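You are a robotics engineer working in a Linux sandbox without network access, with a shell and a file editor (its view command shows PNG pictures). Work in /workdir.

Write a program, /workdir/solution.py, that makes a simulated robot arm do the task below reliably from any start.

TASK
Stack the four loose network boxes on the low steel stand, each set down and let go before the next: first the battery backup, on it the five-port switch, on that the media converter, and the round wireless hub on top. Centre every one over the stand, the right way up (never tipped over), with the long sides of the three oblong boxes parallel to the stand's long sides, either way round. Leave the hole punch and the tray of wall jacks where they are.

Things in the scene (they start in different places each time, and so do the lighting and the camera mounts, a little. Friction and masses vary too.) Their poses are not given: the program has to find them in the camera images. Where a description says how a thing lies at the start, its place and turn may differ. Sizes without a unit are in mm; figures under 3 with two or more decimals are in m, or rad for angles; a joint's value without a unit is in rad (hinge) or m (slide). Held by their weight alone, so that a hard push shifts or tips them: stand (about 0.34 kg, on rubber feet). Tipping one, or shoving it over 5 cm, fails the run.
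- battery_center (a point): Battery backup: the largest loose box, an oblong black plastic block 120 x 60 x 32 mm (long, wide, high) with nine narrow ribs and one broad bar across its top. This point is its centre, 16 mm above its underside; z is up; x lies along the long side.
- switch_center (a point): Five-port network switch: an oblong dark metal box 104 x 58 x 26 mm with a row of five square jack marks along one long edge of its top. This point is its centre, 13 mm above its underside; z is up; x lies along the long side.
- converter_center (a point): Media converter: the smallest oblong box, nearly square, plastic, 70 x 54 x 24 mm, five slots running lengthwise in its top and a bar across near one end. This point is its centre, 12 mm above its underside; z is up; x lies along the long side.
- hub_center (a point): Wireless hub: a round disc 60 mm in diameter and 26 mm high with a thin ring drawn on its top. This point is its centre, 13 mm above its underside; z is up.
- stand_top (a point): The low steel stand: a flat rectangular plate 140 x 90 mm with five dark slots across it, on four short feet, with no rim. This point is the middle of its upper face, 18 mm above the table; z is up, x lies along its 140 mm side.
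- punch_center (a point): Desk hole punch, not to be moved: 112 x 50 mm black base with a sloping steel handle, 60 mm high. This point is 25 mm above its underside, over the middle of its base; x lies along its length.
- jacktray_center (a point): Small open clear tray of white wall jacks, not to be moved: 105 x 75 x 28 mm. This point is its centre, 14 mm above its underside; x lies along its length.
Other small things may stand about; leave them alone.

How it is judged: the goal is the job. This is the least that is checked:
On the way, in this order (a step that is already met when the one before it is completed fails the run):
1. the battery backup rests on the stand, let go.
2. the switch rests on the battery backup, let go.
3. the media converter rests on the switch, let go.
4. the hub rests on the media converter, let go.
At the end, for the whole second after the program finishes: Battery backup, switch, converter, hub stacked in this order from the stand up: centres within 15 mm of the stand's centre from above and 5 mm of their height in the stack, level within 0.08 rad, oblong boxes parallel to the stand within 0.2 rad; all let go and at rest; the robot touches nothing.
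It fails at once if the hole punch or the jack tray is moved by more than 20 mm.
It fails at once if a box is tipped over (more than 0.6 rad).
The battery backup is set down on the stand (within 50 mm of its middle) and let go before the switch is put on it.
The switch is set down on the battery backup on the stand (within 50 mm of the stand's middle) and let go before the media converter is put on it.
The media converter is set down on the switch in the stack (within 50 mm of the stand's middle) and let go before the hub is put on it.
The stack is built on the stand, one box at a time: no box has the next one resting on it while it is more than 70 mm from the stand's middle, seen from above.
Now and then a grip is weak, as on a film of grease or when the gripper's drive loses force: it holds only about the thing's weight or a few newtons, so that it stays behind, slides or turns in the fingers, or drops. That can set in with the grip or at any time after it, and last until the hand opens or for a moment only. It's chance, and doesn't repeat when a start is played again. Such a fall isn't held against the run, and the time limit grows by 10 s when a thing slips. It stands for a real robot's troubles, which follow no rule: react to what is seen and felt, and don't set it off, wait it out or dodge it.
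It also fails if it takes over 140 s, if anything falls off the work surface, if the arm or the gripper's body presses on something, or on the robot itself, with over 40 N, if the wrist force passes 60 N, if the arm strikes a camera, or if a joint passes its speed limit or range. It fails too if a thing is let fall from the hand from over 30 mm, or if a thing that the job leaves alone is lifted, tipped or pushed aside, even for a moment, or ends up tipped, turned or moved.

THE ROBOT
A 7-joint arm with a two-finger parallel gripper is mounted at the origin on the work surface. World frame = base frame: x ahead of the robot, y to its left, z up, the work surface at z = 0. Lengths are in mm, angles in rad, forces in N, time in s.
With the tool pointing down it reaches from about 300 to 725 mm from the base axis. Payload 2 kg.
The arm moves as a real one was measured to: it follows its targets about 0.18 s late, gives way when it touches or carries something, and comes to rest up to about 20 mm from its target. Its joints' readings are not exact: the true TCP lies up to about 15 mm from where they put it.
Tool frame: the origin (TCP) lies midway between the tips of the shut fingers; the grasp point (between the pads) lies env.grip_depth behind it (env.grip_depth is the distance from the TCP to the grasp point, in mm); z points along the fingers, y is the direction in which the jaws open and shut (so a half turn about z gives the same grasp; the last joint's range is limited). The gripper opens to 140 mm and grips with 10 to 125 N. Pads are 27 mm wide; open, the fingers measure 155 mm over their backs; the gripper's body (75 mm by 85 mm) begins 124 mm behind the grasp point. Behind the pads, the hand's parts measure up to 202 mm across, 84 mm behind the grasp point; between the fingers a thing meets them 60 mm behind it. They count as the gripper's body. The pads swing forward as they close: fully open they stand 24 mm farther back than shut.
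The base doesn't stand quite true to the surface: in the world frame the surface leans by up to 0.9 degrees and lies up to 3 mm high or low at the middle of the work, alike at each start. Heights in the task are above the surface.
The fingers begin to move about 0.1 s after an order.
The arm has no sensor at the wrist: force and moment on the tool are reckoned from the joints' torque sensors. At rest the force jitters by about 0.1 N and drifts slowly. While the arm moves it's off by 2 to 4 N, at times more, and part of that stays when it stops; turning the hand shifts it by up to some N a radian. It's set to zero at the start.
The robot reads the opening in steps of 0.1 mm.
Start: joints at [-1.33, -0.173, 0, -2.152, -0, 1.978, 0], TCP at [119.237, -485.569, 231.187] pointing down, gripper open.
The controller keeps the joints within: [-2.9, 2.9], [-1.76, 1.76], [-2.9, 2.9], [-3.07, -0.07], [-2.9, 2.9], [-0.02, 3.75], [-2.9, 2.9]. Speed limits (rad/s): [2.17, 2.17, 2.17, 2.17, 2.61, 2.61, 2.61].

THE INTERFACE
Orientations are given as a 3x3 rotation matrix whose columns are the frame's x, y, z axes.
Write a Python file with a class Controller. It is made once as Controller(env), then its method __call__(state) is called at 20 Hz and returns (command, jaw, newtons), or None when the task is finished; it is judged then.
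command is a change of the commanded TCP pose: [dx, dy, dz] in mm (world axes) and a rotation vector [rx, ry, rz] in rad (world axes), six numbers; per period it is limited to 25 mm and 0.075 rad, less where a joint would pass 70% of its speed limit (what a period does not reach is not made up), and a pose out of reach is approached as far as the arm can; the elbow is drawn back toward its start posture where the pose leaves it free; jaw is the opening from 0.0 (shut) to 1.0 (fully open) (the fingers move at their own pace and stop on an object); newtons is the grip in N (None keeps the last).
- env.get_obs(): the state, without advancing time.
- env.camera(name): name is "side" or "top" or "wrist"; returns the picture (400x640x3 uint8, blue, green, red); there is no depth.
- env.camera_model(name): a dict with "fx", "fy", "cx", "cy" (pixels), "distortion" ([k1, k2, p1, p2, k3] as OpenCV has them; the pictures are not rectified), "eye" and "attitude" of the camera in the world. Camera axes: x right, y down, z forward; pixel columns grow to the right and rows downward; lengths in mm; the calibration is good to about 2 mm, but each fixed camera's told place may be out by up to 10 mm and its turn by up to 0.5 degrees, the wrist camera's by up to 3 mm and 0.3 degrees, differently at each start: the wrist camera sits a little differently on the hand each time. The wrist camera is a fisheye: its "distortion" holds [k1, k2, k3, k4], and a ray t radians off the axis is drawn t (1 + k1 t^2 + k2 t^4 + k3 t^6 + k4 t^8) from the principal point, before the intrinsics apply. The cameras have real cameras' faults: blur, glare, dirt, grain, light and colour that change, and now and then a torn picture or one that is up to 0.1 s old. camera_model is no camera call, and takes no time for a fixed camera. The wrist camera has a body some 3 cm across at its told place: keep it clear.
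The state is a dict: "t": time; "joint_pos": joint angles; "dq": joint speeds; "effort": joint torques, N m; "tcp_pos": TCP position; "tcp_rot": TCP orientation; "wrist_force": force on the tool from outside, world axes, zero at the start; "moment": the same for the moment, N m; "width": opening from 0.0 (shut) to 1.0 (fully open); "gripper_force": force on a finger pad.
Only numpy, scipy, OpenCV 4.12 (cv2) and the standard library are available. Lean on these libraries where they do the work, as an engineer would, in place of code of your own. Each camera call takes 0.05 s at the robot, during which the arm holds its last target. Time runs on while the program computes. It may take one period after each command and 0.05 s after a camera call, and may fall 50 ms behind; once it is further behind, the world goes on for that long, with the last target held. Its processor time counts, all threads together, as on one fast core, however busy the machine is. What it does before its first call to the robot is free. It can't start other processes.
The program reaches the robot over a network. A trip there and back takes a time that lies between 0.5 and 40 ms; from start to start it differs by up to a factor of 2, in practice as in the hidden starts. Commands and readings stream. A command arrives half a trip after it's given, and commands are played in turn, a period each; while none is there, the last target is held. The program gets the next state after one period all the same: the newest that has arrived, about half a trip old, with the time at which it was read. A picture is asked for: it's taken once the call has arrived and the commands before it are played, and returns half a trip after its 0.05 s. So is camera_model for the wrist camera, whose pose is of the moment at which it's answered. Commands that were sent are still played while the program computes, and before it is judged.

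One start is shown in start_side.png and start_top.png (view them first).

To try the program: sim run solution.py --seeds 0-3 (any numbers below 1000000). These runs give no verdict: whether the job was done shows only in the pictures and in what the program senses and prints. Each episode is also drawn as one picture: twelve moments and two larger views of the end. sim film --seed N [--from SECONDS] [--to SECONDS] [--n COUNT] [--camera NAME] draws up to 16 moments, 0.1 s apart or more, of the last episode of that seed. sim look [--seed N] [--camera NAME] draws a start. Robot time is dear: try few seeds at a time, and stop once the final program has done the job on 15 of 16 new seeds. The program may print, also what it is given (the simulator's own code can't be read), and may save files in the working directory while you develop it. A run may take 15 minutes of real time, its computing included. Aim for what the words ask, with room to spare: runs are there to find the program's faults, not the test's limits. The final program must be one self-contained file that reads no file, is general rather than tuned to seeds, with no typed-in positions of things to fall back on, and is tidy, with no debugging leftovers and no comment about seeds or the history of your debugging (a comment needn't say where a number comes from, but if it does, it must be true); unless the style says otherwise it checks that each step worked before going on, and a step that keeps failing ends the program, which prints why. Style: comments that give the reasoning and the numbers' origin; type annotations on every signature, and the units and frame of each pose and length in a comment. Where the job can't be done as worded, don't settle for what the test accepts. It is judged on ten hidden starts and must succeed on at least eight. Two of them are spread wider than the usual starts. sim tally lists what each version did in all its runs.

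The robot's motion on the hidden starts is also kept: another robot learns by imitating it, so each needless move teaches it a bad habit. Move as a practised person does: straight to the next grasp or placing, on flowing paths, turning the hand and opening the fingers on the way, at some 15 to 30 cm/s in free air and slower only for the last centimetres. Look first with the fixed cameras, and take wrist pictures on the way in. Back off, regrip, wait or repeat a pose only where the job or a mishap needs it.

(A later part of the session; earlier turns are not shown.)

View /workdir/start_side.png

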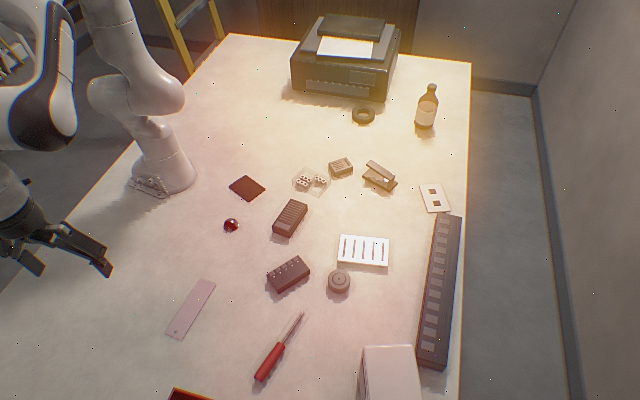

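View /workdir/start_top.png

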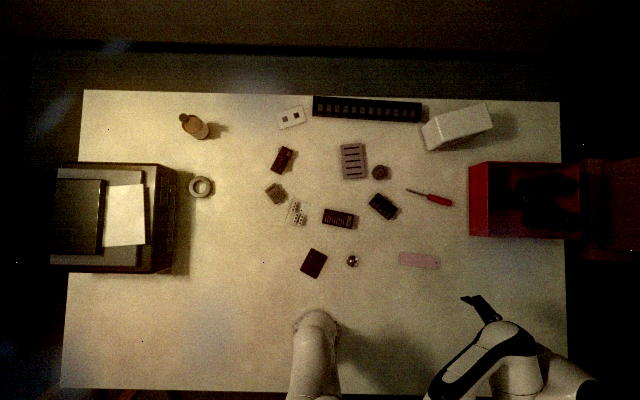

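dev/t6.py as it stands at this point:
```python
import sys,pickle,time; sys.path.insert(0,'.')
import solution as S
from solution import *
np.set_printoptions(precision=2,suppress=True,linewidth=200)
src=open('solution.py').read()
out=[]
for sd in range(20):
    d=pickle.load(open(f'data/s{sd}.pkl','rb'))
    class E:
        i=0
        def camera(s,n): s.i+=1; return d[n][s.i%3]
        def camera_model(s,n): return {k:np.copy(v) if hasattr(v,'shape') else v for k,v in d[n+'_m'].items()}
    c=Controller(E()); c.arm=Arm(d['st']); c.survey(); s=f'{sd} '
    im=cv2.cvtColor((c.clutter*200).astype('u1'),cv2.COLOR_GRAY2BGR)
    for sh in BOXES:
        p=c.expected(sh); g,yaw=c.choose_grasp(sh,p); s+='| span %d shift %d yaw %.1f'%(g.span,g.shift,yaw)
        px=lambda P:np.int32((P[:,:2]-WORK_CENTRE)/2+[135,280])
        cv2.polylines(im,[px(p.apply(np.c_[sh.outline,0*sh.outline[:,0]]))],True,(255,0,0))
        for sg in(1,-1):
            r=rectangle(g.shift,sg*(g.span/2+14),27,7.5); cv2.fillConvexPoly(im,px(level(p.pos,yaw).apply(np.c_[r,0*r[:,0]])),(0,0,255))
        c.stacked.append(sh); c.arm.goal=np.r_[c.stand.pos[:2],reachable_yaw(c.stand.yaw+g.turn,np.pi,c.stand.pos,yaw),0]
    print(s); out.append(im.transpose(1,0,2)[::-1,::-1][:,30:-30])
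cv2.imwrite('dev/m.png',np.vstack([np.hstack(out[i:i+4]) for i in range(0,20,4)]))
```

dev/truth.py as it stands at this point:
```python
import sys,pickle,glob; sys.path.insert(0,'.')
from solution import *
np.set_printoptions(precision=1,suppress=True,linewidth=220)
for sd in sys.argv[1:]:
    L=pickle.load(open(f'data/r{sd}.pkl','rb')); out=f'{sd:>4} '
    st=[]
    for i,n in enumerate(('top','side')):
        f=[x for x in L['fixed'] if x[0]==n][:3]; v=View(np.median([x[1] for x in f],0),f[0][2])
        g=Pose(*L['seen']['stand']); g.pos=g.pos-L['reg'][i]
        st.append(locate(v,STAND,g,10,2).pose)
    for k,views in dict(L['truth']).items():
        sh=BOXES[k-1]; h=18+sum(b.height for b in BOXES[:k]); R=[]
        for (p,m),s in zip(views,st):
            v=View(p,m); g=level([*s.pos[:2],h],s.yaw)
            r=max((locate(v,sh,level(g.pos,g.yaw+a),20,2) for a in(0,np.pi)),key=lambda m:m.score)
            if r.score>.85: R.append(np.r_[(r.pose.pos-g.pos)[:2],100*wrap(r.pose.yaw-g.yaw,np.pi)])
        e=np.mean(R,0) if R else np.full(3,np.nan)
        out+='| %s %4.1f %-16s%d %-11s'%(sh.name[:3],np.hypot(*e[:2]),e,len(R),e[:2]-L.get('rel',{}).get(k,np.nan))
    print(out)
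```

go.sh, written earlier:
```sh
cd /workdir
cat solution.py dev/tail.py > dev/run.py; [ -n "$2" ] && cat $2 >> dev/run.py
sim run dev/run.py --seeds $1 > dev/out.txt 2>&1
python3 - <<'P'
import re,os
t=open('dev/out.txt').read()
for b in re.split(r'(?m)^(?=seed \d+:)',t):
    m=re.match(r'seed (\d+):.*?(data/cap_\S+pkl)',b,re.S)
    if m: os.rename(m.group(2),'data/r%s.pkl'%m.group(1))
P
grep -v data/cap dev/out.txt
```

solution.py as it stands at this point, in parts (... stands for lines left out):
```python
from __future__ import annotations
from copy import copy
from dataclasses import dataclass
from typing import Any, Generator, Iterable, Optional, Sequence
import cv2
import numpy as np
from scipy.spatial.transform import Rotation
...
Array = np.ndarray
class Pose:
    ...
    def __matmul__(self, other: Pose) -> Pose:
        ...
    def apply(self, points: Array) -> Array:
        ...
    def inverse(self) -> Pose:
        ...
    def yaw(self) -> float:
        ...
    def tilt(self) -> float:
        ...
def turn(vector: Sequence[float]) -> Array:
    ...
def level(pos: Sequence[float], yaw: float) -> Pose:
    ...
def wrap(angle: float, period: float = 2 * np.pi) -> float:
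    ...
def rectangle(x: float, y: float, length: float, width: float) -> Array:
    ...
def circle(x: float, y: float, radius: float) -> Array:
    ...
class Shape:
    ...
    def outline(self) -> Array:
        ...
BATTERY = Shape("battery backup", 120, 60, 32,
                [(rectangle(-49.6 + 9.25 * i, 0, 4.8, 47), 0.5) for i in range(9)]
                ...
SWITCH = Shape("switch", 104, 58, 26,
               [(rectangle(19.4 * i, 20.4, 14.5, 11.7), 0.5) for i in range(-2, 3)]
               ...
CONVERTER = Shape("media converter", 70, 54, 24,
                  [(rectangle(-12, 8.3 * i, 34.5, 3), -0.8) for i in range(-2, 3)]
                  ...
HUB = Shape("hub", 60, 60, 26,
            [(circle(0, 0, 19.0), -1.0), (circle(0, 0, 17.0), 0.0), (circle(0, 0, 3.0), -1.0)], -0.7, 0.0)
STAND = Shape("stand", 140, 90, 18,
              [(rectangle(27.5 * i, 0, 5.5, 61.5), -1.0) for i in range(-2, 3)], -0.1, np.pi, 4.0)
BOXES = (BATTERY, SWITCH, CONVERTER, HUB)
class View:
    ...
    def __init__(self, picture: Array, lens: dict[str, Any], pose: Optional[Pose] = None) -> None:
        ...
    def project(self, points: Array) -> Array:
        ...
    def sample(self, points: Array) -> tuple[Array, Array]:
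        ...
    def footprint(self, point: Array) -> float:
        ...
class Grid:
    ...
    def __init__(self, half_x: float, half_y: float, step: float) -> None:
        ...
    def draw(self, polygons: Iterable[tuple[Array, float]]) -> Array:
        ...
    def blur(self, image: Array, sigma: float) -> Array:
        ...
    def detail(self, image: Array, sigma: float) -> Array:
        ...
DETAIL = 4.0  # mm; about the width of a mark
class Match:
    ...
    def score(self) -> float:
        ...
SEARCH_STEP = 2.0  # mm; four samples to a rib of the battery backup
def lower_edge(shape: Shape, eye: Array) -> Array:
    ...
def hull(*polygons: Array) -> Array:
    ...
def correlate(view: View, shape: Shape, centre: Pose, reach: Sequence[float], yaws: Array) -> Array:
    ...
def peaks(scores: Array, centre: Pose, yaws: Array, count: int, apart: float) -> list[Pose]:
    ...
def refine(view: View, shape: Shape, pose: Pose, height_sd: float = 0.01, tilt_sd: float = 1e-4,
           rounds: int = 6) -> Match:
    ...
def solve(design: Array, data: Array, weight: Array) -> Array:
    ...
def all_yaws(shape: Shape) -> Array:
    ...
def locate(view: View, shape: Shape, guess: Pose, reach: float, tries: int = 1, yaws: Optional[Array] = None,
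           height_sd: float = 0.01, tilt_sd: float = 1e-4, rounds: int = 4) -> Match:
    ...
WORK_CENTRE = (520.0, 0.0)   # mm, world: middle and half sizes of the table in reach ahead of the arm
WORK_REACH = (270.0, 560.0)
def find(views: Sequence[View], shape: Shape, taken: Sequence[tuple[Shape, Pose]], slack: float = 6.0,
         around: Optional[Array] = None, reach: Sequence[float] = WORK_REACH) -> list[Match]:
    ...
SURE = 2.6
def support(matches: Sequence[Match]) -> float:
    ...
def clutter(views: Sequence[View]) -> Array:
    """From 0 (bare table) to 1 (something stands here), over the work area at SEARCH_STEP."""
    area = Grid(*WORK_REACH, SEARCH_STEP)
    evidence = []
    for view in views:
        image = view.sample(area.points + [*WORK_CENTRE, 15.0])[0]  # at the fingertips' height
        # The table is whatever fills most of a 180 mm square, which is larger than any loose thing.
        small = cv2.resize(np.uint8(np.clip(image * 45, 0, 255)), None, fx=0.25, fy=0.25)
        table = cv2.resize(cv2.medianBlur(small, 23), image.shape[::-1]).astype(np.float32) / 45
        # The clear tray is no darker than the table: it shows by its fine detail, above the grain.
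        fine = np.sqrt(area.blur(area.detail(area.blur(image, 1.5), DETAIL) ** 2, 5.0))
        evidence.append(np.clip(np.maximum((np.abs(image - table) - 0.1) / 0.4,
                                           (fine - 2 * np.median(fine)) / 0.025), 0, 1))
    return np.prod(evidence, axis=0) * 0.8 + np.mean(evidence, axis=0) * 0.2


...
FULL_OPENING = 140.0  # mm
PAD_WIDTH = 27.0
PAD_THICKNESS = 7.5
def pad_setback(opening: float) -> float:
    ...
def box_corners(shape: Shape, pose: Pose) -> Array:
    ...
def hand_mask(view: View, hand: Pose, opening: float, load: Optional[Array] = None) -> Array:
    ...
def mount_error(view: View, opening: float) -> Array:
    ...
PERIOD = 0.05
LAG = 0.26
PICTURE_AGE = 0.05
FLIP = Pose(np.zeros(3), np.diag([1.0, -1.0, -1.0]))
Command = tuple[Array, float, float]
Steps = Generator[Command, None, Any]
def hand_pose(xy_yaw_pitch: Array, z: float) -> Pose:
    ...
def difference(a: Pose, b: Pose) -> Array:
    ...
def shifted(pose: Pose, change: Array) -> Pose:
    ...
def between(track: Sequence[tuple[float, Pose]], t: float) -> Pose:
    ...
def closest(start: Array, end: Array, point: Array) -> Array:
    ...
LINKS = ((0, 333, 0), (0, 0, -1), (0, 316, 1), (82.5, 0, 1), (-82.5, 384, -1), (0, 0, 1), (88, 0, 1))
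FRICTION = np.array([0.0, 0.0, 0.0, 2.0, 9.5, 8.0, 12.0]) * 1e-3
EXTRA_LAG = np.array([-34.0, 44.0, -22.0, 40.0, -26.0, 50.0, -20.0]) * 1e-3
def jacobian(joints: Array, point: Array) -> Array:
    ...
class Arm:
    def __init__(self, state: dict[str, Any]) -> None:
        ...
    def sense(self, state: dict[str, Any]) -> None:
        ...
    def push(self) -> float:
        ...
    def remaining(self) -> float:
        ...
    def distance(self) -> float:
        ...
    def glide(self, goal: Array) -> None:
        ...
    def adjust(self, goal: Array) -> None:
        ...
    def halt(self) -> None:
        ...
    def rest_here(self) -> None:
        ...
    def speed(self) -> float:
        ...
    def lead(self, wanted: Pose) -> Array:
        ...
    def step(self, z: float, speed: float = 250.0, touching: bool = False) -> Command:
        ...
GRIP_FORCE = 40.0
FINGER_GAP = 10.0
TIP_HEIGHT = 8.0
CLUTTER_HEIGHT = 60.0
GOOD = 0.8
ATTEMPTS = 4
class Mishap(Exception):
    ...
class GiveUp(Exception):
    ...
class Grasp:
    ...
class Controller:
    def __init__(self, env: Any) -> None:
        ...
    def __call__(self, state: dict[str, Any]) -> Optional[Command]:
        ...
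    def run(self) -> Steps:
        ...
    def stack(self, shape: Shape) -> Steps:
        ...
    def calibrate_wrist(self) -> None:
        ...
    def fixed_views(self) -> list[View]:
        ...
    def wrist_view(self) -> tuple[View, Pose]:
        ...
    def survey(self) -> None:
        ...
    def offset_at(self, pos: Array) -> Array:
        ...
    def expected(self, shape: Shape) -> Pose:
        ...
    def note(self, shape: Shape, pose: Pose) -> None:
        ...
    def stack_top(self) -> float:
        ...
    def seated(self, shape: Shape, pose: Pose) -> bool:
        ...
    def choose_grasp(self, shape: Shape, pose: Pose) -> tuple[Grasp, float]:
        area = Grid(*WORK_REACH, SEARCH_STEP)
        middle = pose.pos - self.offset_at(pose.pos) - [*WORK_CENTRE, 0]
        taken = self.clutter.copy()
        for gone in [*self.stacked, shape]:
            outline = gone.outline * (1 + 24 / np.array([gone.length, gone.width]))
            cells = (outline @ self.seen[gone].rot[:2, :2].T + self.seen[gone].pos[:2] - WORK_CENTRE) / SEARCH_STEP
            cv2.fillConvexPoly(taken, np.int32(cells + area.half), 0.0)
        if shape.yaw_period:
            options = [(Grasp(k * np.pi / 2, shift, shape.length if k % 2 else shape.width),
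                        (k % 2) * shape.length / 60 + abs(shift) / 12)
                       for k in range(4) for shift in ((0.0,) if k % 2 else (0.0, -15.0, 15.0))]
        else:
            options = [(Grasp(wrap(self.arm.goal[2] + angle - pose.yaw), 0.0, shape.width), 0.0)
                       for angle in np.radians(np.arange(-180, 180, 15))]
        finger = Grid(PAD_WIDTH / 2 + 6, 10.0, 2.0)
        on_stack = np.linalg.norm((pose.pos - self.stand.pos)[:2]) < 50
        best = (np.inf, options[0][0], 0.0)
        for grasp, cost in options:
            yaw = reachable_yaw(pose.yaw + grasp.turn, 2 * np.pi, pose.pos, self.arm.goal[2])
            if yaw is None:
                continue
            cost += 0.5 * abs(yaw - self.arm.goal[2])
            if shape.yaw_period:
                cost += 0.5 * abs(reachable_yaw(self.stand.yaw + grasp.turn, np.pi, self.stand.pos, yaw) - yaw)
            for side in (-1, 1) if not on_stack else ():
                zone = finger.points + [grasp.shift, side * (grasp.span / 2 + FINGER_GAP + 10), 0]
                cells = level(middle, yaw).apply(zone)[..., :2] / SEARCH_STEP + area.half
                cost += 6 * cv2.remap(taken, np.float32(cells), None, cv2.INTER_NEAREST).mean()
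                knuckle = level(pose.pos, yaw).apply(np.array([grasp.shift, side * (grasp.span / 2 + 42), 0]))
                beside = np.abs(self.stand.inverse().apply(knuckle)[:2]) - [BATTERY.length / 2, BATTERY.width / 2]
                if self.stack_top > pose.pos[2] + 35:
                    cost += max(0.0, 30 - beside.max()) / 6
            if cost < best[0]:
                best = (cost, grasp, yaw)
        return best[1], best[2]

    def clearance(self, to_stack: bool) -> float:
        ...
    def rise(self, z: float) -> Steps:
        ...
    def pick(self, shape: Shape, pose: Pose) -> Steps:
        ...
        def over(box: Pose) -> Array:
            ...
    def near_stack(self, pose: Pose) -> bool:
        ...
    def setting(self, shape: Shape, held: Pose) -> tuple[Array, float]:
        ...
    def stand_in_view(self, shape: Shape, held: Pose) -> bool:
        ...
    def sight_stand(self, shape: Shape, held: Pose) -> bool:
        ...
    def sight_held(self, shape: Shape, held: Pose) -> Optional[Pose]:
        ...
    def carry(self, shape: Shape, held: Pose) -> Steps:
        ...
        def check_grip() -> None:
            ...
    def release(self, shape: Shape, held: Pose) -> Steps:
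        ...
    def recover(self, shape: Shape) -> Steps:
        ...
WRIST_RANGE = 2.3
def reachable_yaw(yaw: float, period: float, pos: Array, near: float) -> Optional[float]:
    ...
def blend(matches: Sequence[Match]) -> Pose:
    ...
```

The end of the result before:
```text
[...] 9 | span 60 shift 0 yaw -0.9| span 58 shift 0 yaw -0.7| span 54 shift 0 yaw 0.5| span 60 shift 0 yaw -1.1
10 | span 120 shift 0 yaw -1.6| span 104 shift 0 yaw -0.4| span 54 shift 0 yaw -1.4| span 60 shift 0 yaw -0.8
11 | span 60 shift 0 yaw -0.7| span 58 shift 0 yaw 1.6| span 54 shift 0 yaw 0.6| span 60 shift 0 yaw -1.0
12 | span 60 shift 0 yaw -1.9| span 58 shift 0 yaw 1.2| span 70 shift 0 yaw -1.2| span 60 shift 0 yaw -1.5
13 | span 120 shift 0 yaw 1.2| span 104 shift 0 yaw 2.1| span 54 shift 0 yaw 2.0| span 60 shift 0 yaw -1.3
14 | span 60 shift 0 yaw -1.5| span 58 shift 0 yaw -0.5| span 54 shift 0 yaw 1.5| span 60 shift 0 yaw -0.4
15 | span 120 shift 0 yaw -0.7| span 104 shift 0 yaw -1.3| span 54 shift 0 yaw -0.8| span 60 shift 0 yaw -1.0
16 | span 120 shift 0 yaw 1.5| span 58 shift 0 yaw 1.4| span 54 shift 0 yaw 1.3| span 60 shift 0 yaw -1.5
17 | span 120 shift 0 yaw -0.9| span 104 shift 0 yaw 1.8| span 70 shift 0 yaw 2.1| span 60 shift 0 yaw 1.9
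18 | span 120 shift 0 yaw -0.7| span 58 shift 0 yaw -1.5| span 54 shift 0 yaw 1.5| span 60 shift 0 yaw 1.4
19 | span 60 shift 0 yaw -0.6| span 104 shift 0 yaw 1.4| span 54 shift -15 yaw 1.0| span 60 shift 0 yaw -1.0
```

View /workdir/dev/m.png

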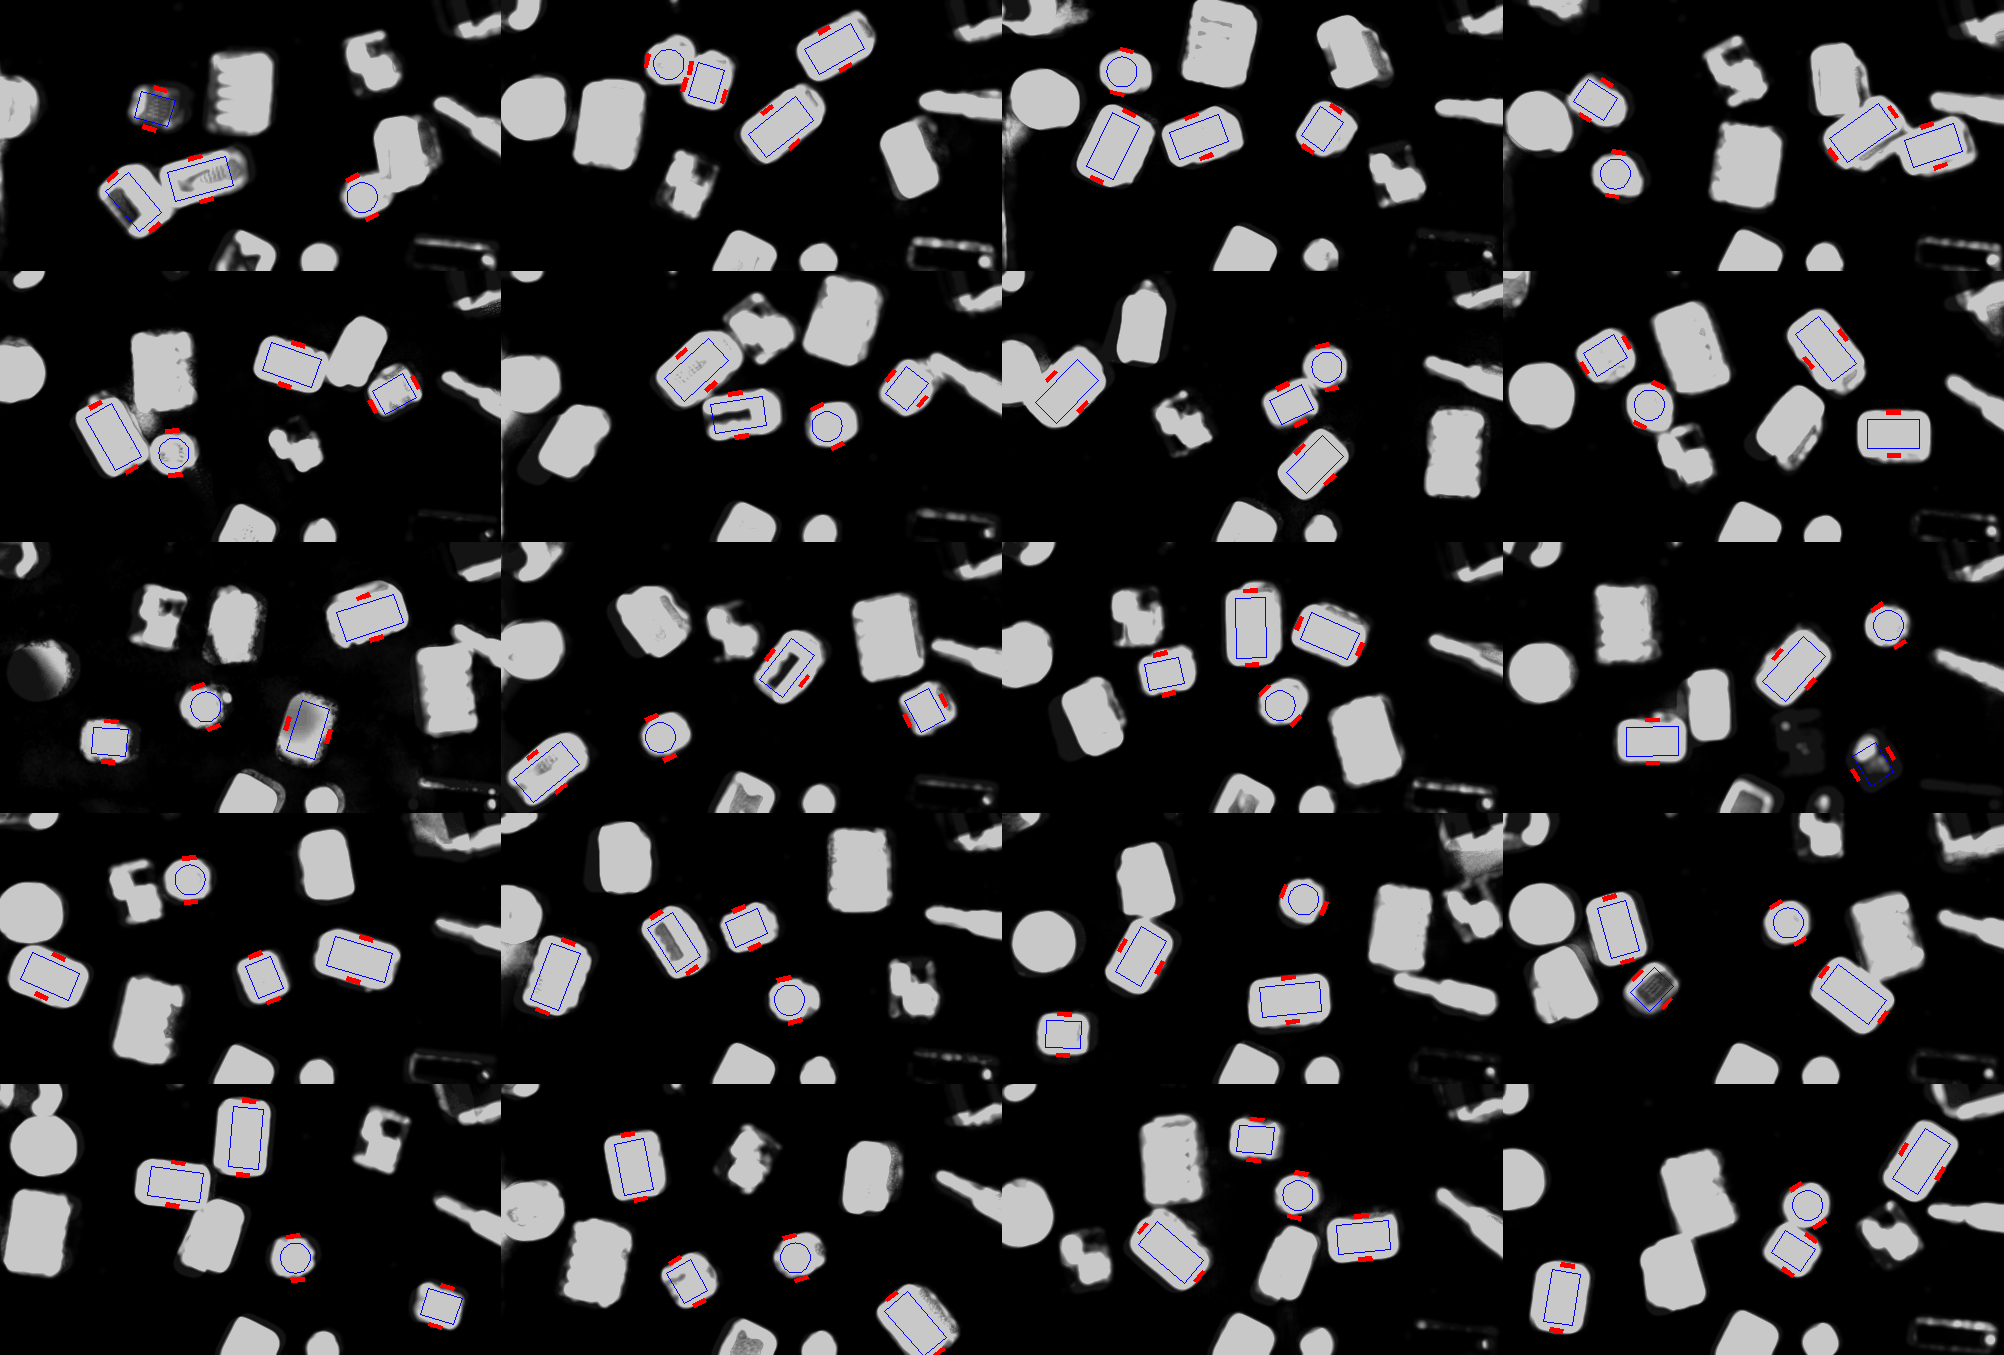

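```bash
cd /workdir; python3 - <<'E'
s=open('solution.py').read()
a=s.index("        evidence.append("); b=s.index("    return np.prod(evidence")
s=s[:a]+'''        solid = np.clip((np.abs(image - table) - 0.1) / 0.4, 0, 1)
        halo = cv2.dilate(cv2.erode(solid, np.ones((7, 7))), np.ones((23, 23)))  # a hard edge's own detail
        evidence.append(np.maximum(solid, np.clip((fine - 2 * np.median(fine)) / 0.025, 0, 1) * (halo < 0.3)))
'''+s[b:]
s=s.replace("(k % 2) * shape.length / 60 + abs(shift) / 12","(k % 2) * (shape.length / 65) ** 2 + abs(shift) / 10")
s=s.replace("FINGER_GAP + 10), 0]","FINGER_GAP + 12), 0]")
open('solution.py','w').write(s)
E
OMP_NUM_THREADS=1 python3 dev/t6.py > dev/t6.txt & bash dev/go.sh 2,5; wait; cat dev/t6.txt;  python3 dev/truth.py 2 5
```

View /workdir/dev/m.png

```text
seed 2: ran (31.47 s, 2.45 s of it while the program computed)
  peaks (forces smoothed over 0.04 s; joint_speed as a share of its limit): {'wrist_N': 9.75, 'joint_speed': 0.56}
  printed:
      6.0 pick bat d= [-0.  -1.2 -9. ] yaw 0.02 tilt [0. 0.] fit 0.70 0.95 seen 0.91 v [ 68. 190. -91.] 43ms
      6.8 pick bat d= [ 0.2 -2.3 -0.9] yaw -0.00 tilt [-0. -0.] fit 0.70 0.91 seen 0.93 v [  10.   69. -131.] 44ms
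      == gripped: track [ 1.2 -0.4] w 58.7 held [-1.  0. 26.]
      9.6 sight_held bat d= [-0.8 -0.3  2.4] yaw 0.00 tilt [-0.1 -1.8] fit 0.69 0.90 seen 0.70 v [  86.  -97. -105.] 27ms
      10.8 release bat d= [-1.1 -0.7 -2.7] yaw -0.01 tilt [ 0. -0.] fit 0.62 0.91 seen 0.86 v [38.  6. 35.] 47ms
      == placed: track [-2.1  0.5] box-target [0.5 0.4 3.1]
      12.4 pick swi d= [-2.5 -2.4  5.1] yaw 0.01 tilt [0. 0.] fit 0.62 0.94 seen 1.00 v [ -93.    9. -127.] 39ms
      == gripped: track [0.8 0.3] w 56.3 held [ 0.   0.  19.3]
      15.6 sight_held swi d= [-1.2  0.8  3.2] yaw 0.00 tilt [ 1.6 -1.2] fit 0.60 0.90 seen 0.71 v [137. -33. -85.] 31ms
      16.3 release swi d= [ 0.  -0.4 -4.6] yaw -0.01 tilt [0. 0.] fit 0.55 0.90 seen 0.89 v [18.  2. 13.] 51ms
      == placed: track [-1.1  0.7] box-target [-0.1  0.3  2.3]
      18.1 pick med d= [-4.7 -4.5  3.4] yaw 0.02 tilt [-0.  0.] fit 0.53 0.85 seen 1.00 v [ -80.  -70. -114.] 43ms
      18.2 pick med d= [ 0.6 -0.   0.7] yaw -0.01 tilt [-0.  0.] fit 0.57 0.85 seen 0.99 v [-25.   1. -66.] 43ms
      == gripped: track [-0.8  0.5] w 52.2 held [ 0.9  0.  16.2]
      21.3 sight_held med d= [-0.2 -0.2  3. ] yaw 0.01 tilt [-4.4 -7.9] fit 0.59 0.86 seen 0.69 v [ 94. 128. -78.] 20ms
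      21.9 release med d= [ 1.4 -0.  -6.2] yaw -0.02 tilt [-0. -0.] fit 0.40 0.87 seen 0.92 v [ 5. -7.  4.] 39ms
      == placed: track [-1.9  1. ] box-target [-0.  -0.2 -2.3]
      23.3 pick hub d= [-0.4 -0.4  2.3] yaw -0.00 tilt [0. 0.] fit 0.51 0.92 seen 1.00 v [ -54.   89. -193.] 23ms
      == gripped: track [0.8 0.3] w 57.8 held [-0.1  0.  19.3]
      26.9 sight_held hub d= [-0.7  0.7  2.6] yaw -0.00 tilt [-1.  -0.3] fit 0.68 0.96 seen 0.73 v [  30. -152.  -62.] 19ms
      27.9 release hub d= [-0.1  0.2  0. ] yaw 0.00 tilt [-0.  0.] fit 0.52 0.97 seen 0.96 v [4. 0. 4.] 23ms
      == placed: track [-1.3  0.3] box-target [-0.1  0.7  4.4]
    All four boxes are stacked.
    t 28.5583 {'bat': array([ 0.2, -3.5, -6.9]), 'swi': array([-2.3, -5.9, -3.4]), 'med': array([-5.7, -9.8, -1.4]), 'hub': array([-1.5, -5.3, -3.6])}
seed 5: ran (33.23 s, 2.48 s of it while the program computed)
  peaks (forces smoothed over 0.04 s; joint_speed as a share of its limit): {'wrist_N': 9.85, 'joint_speed': 0.61}
  printed:
      5.7 pick bat d= [ 8.9 -2.  -8.6] yaw 0.02 tilt [0. 0.] fit 0.71 0.96 seen 0.80 v [128. 165. -85.] 48ms
      6.4 pick bat d= [-0.6 -2.1 -0.1] yaw 0.00 tilt [-0.  0.] fit 0.79 0.97 seen 0.92 v [  46.   64. -125.] 45ms
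      == gripped: track [ 2.  -0.8] w 58.7 held [-1.7  0.  26. ]
      9.4 sight_held bat d= [-0.8 -0.4  1.1] yaw 0.00 tilt [-1.3 -1.1] fit 0.78 0.94 seen 0.69 v [  39. -141. -101.] 27ms
      10.6 release bat d= [-2.8  0.5 -2.2] yaw -0.00 tilt [-0.  0.] fit 0.71 0.94 seen 0.86 v [24. -8. 23.] 43ms
      == placed: track [-2.  2.] box-target [-0.7  0.9  3.7]
      12.4 pick swi d= [-0.9 -1.2  3.9] yaw 0.03 tilt [-0.  0.] fit 0.54 0.83 seen 0.99 v [ -68.   61. -119.] 40ms
      == gripped: track [ 0.8 -0.4] w 56.2 held [-0.5  0.  17.2]
    14.3 s: the switch slipped from the fingers
      found [509.9  20.2  25.3] 1.74
      15.7 pick swi d= [ 2.   1.1 -1.3] yaw 0.01 tilt [-0.  0.] fit 0.57 0.84 seen 0.99 v [ -68.   99. -155.] 40ms
      == gripped: track [1.  0.9] w 56.1 held [ 0.6  0.  17.1]
      18.8 sight_held swi d= [-1.6 -0.3  2.1] yaw -0.01 tilt [-1.5 -4.6] fit 0.64 0.96 seen 0.70 v [  87. -105.  -84.] 37ms
      19.3 release swi d= [-0.6 -1.3 -5.3] yaw -0.00 tilt [ 0. -0.] fit 0.58 0.95 seen 0.89 v [10.  6. -2.] 59ms
      == placed: track [-5.9 -4.8] box-target [-1.5 -3.1  3.4]
      20.7 pick med d= [-1.8 -3.7  0.3] yaw 0.03 tilt [-0. -0.] fit 0.57 0.96 seen 1.00 v [-112.  -55. -166.] 87ms
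      == gripped: track [-0.7 -0. ] w 52.3 held [ 0.5  0.  16.3]
      23.6 sight_held med d= [-0.4 -0.3  3.9] yaw 0.00 tilt [-3.5 -2. ] fit 0.61 0.94 seen 0.67 v [111. 119. -79.] 28ms
      24.6 release med d= [ 0.9 -0.1 -5.1] yaw -0.00 tilt [-0.  0.] fit 0.49 0.95 seen 0.91 v [ 12. -10.  14.] 40ms
      == placed: track [-2.1  1. ] box-target [-0.7  0.4 -4. ]
      26.1 pick hub d= [ 0.9 -1.3  3. ] yaw -0.00 tilt [-0.  0.] fit 0.52 0.93 seen 1.00 v [ -96.   23. -187.] 23ms
      == gripped: track [ 0.5 -1.2] w 57.6 held [-1.2  0.  17.1]
      29.2 sight_held hub d= [-0.5 -0.3 -0.5] yaw 0.00 tilt [-0.7  0.2] fit 0.64 0.97 seen 0.75 v [153. -12. -97.] 16ms
      29.8 release hub d= [0.3 0.3 1. ] yaw -0.00 tilt [0. 0.] fit 0.53 0.97 seen 0.96 v [ -6.   1. -19.] 36ms
      == placed: track [-0.  -2.4] box-target [-0.  -2.   3.3]
    All four boxes are stacked.
    t 30.35 {'bat': array([ 8.2, -4.1, -6.1]), 'swi': array([ 8. , -5.5, -1.7]), 'med': array([ 6.2, -8.6, -3.2]), 'hub': array([ 8.1, -7.9, -1. ])}
seed 2 drawn, picture: /workdir/pics/film_32_2.png
seed 5 drawn, picture: /workdir/pics/film_32_5.png
2 run
0 | span 60 shift 0 yaw -1.3| span 58 shift 0 yaw 0.7| span 54 shift 0 yaw 1.3| span 60 shift 0 yaw -0.6
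1 | span 60 shift 0 yaw -0.9| span 58 shift 0 yaw -1.1| span 54 shift 0 yaw -0.3| span 60 shift 0 yaw -0.2
2 | span 60 shift 0 yaw -0.5| span 58 shift 0 yaw -1.2| span 54 shift 0 yaw -0.6| span 60 shift 0 yaw -1.0
3 | span 60 shift 0 yaw -1.0| span 58 shift 0 yaw -1.3| span 54 shift 0 yaw 1.0| span 60 shift 0 yaw 0.4
4 | span 60 shift 0 yaw 0.5| span 58 shift 0 yaw 1.2| span 54 shift 0 yaw -1.1| span 60 shift 0 yaw 0.1
5 | span 60 shift 0 yaw -0.8| span 58 shift 0 yaw -1.4| span 54 shift 0 yaw -0.7| span 60 shift 0 yaw -0.6
6 | span 60 shift 0 yaw -0.8| span 58 shift 0 yaw -0.8| span 54 shift 0 yaw -1.1| span 60 shift 0 yaw -0.1
7 | span 60 shift 0 yaw 0.7| span 58 shift 0 yaw 1.6| span 54 shift 0 yaw -1.0| span 60 shift 0 yaw 0.1
8 | span 60 shift 0 yaw -1.3| span 58 shift 0 yaw -0.3| span 54 shift 0 yaw 1.5| span 60 shift 0 yaw 0.1
9 | span 60 shift 0 yaw -0.9| span 58 shift 0 yaw -0.7| span 54 shift 0 yaw 0.5| span 60 shift 0 yaw -0.6
10 | span 60 shift 0 yaw 0.0| span 58 shift 0 yaw 1.2| span 54 shift 0 yaw 1.8| span 60 shift 0 yaw -0.2
11 | span 60 shift 0 yaw -0.7| span 58 shift 0 yaw 1.6| span 54 shift 0 yaw 0.6| span 60 shift 0 yaw 0.0
12 | span 60 shift 0 yaw -1.9| span 58 shift 0 yaw 1.2| span 54 shift 0 yaw 0.4| span 60 shift 0 yaw -0.2
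13 | span 60 shift 0 yaw -0.4| span 58 shift 0 yaw 0.6| span 54 shift 0 yaw -1.2| span 60 shift 0 yaw -0.8
14 | span 60 shift 0 yaw -1.5| span 58 shift 0 yaw -0.5| span 54 shift 0 yaw 1.5| span 60 shift 0 yaw -0.1
15 | span 60 shift 0 yaw 0.9| span 58 shift 0 yaw 0.3| span 54 shift 0 yaw -0.8| span 60 shift 0 yaw 0.3
16 | span 60 shift 0 yaw -0.1| span 58 shift 0 yaw -1.7| span 54 shift 0 yaw 1.3| span 60 shift 0 yaw -0.2
17 | span 60 shift 0 yaw 0.7| span 58 shift 0 yaw 0.2| span 54 shift 0 yaw 0.5| span 60 shift 0 yaw -0.8
18 | span 60 shift 0 yaw 0.9| span 58 shift 0 yaw 1.7| span 54 shift 0 yaw 1.5| span 60 shift 0 yaw 0.1
19 | span 60 shift 0 yaw -0.6| span 58 shift 0 yaw -0.2| span 54 shift 0 yaw 1.0| span 60 shift 0 yaw 0.3
   2 | bat  5.7 [ 5.6 -1.2 -2.2]1 [ 5.1 -1.6]| swi  6.4 [2.7 5.8 0.1]   1 [2.8 5.5]  | med  4.6 [ 1.8  4.3 -1.8]1 [1.8 4.5]  | hub  5.7 [ 3.2  4.7 -0. ]2 [3.3 4. ]  
   5 | bat  3.6 [-0.7  3.6 -1.6]2 [0.  2.7]  | swi  1.0 [-0.7 -0.7 -4.5]1 [0.8 2.3]  | med  4.2 [-0.1  4.2 -1.3]1 [0.6 3.8]  | hub  1.5 [0.9 1.2 0. ]   1 [0.9 3.2]
```

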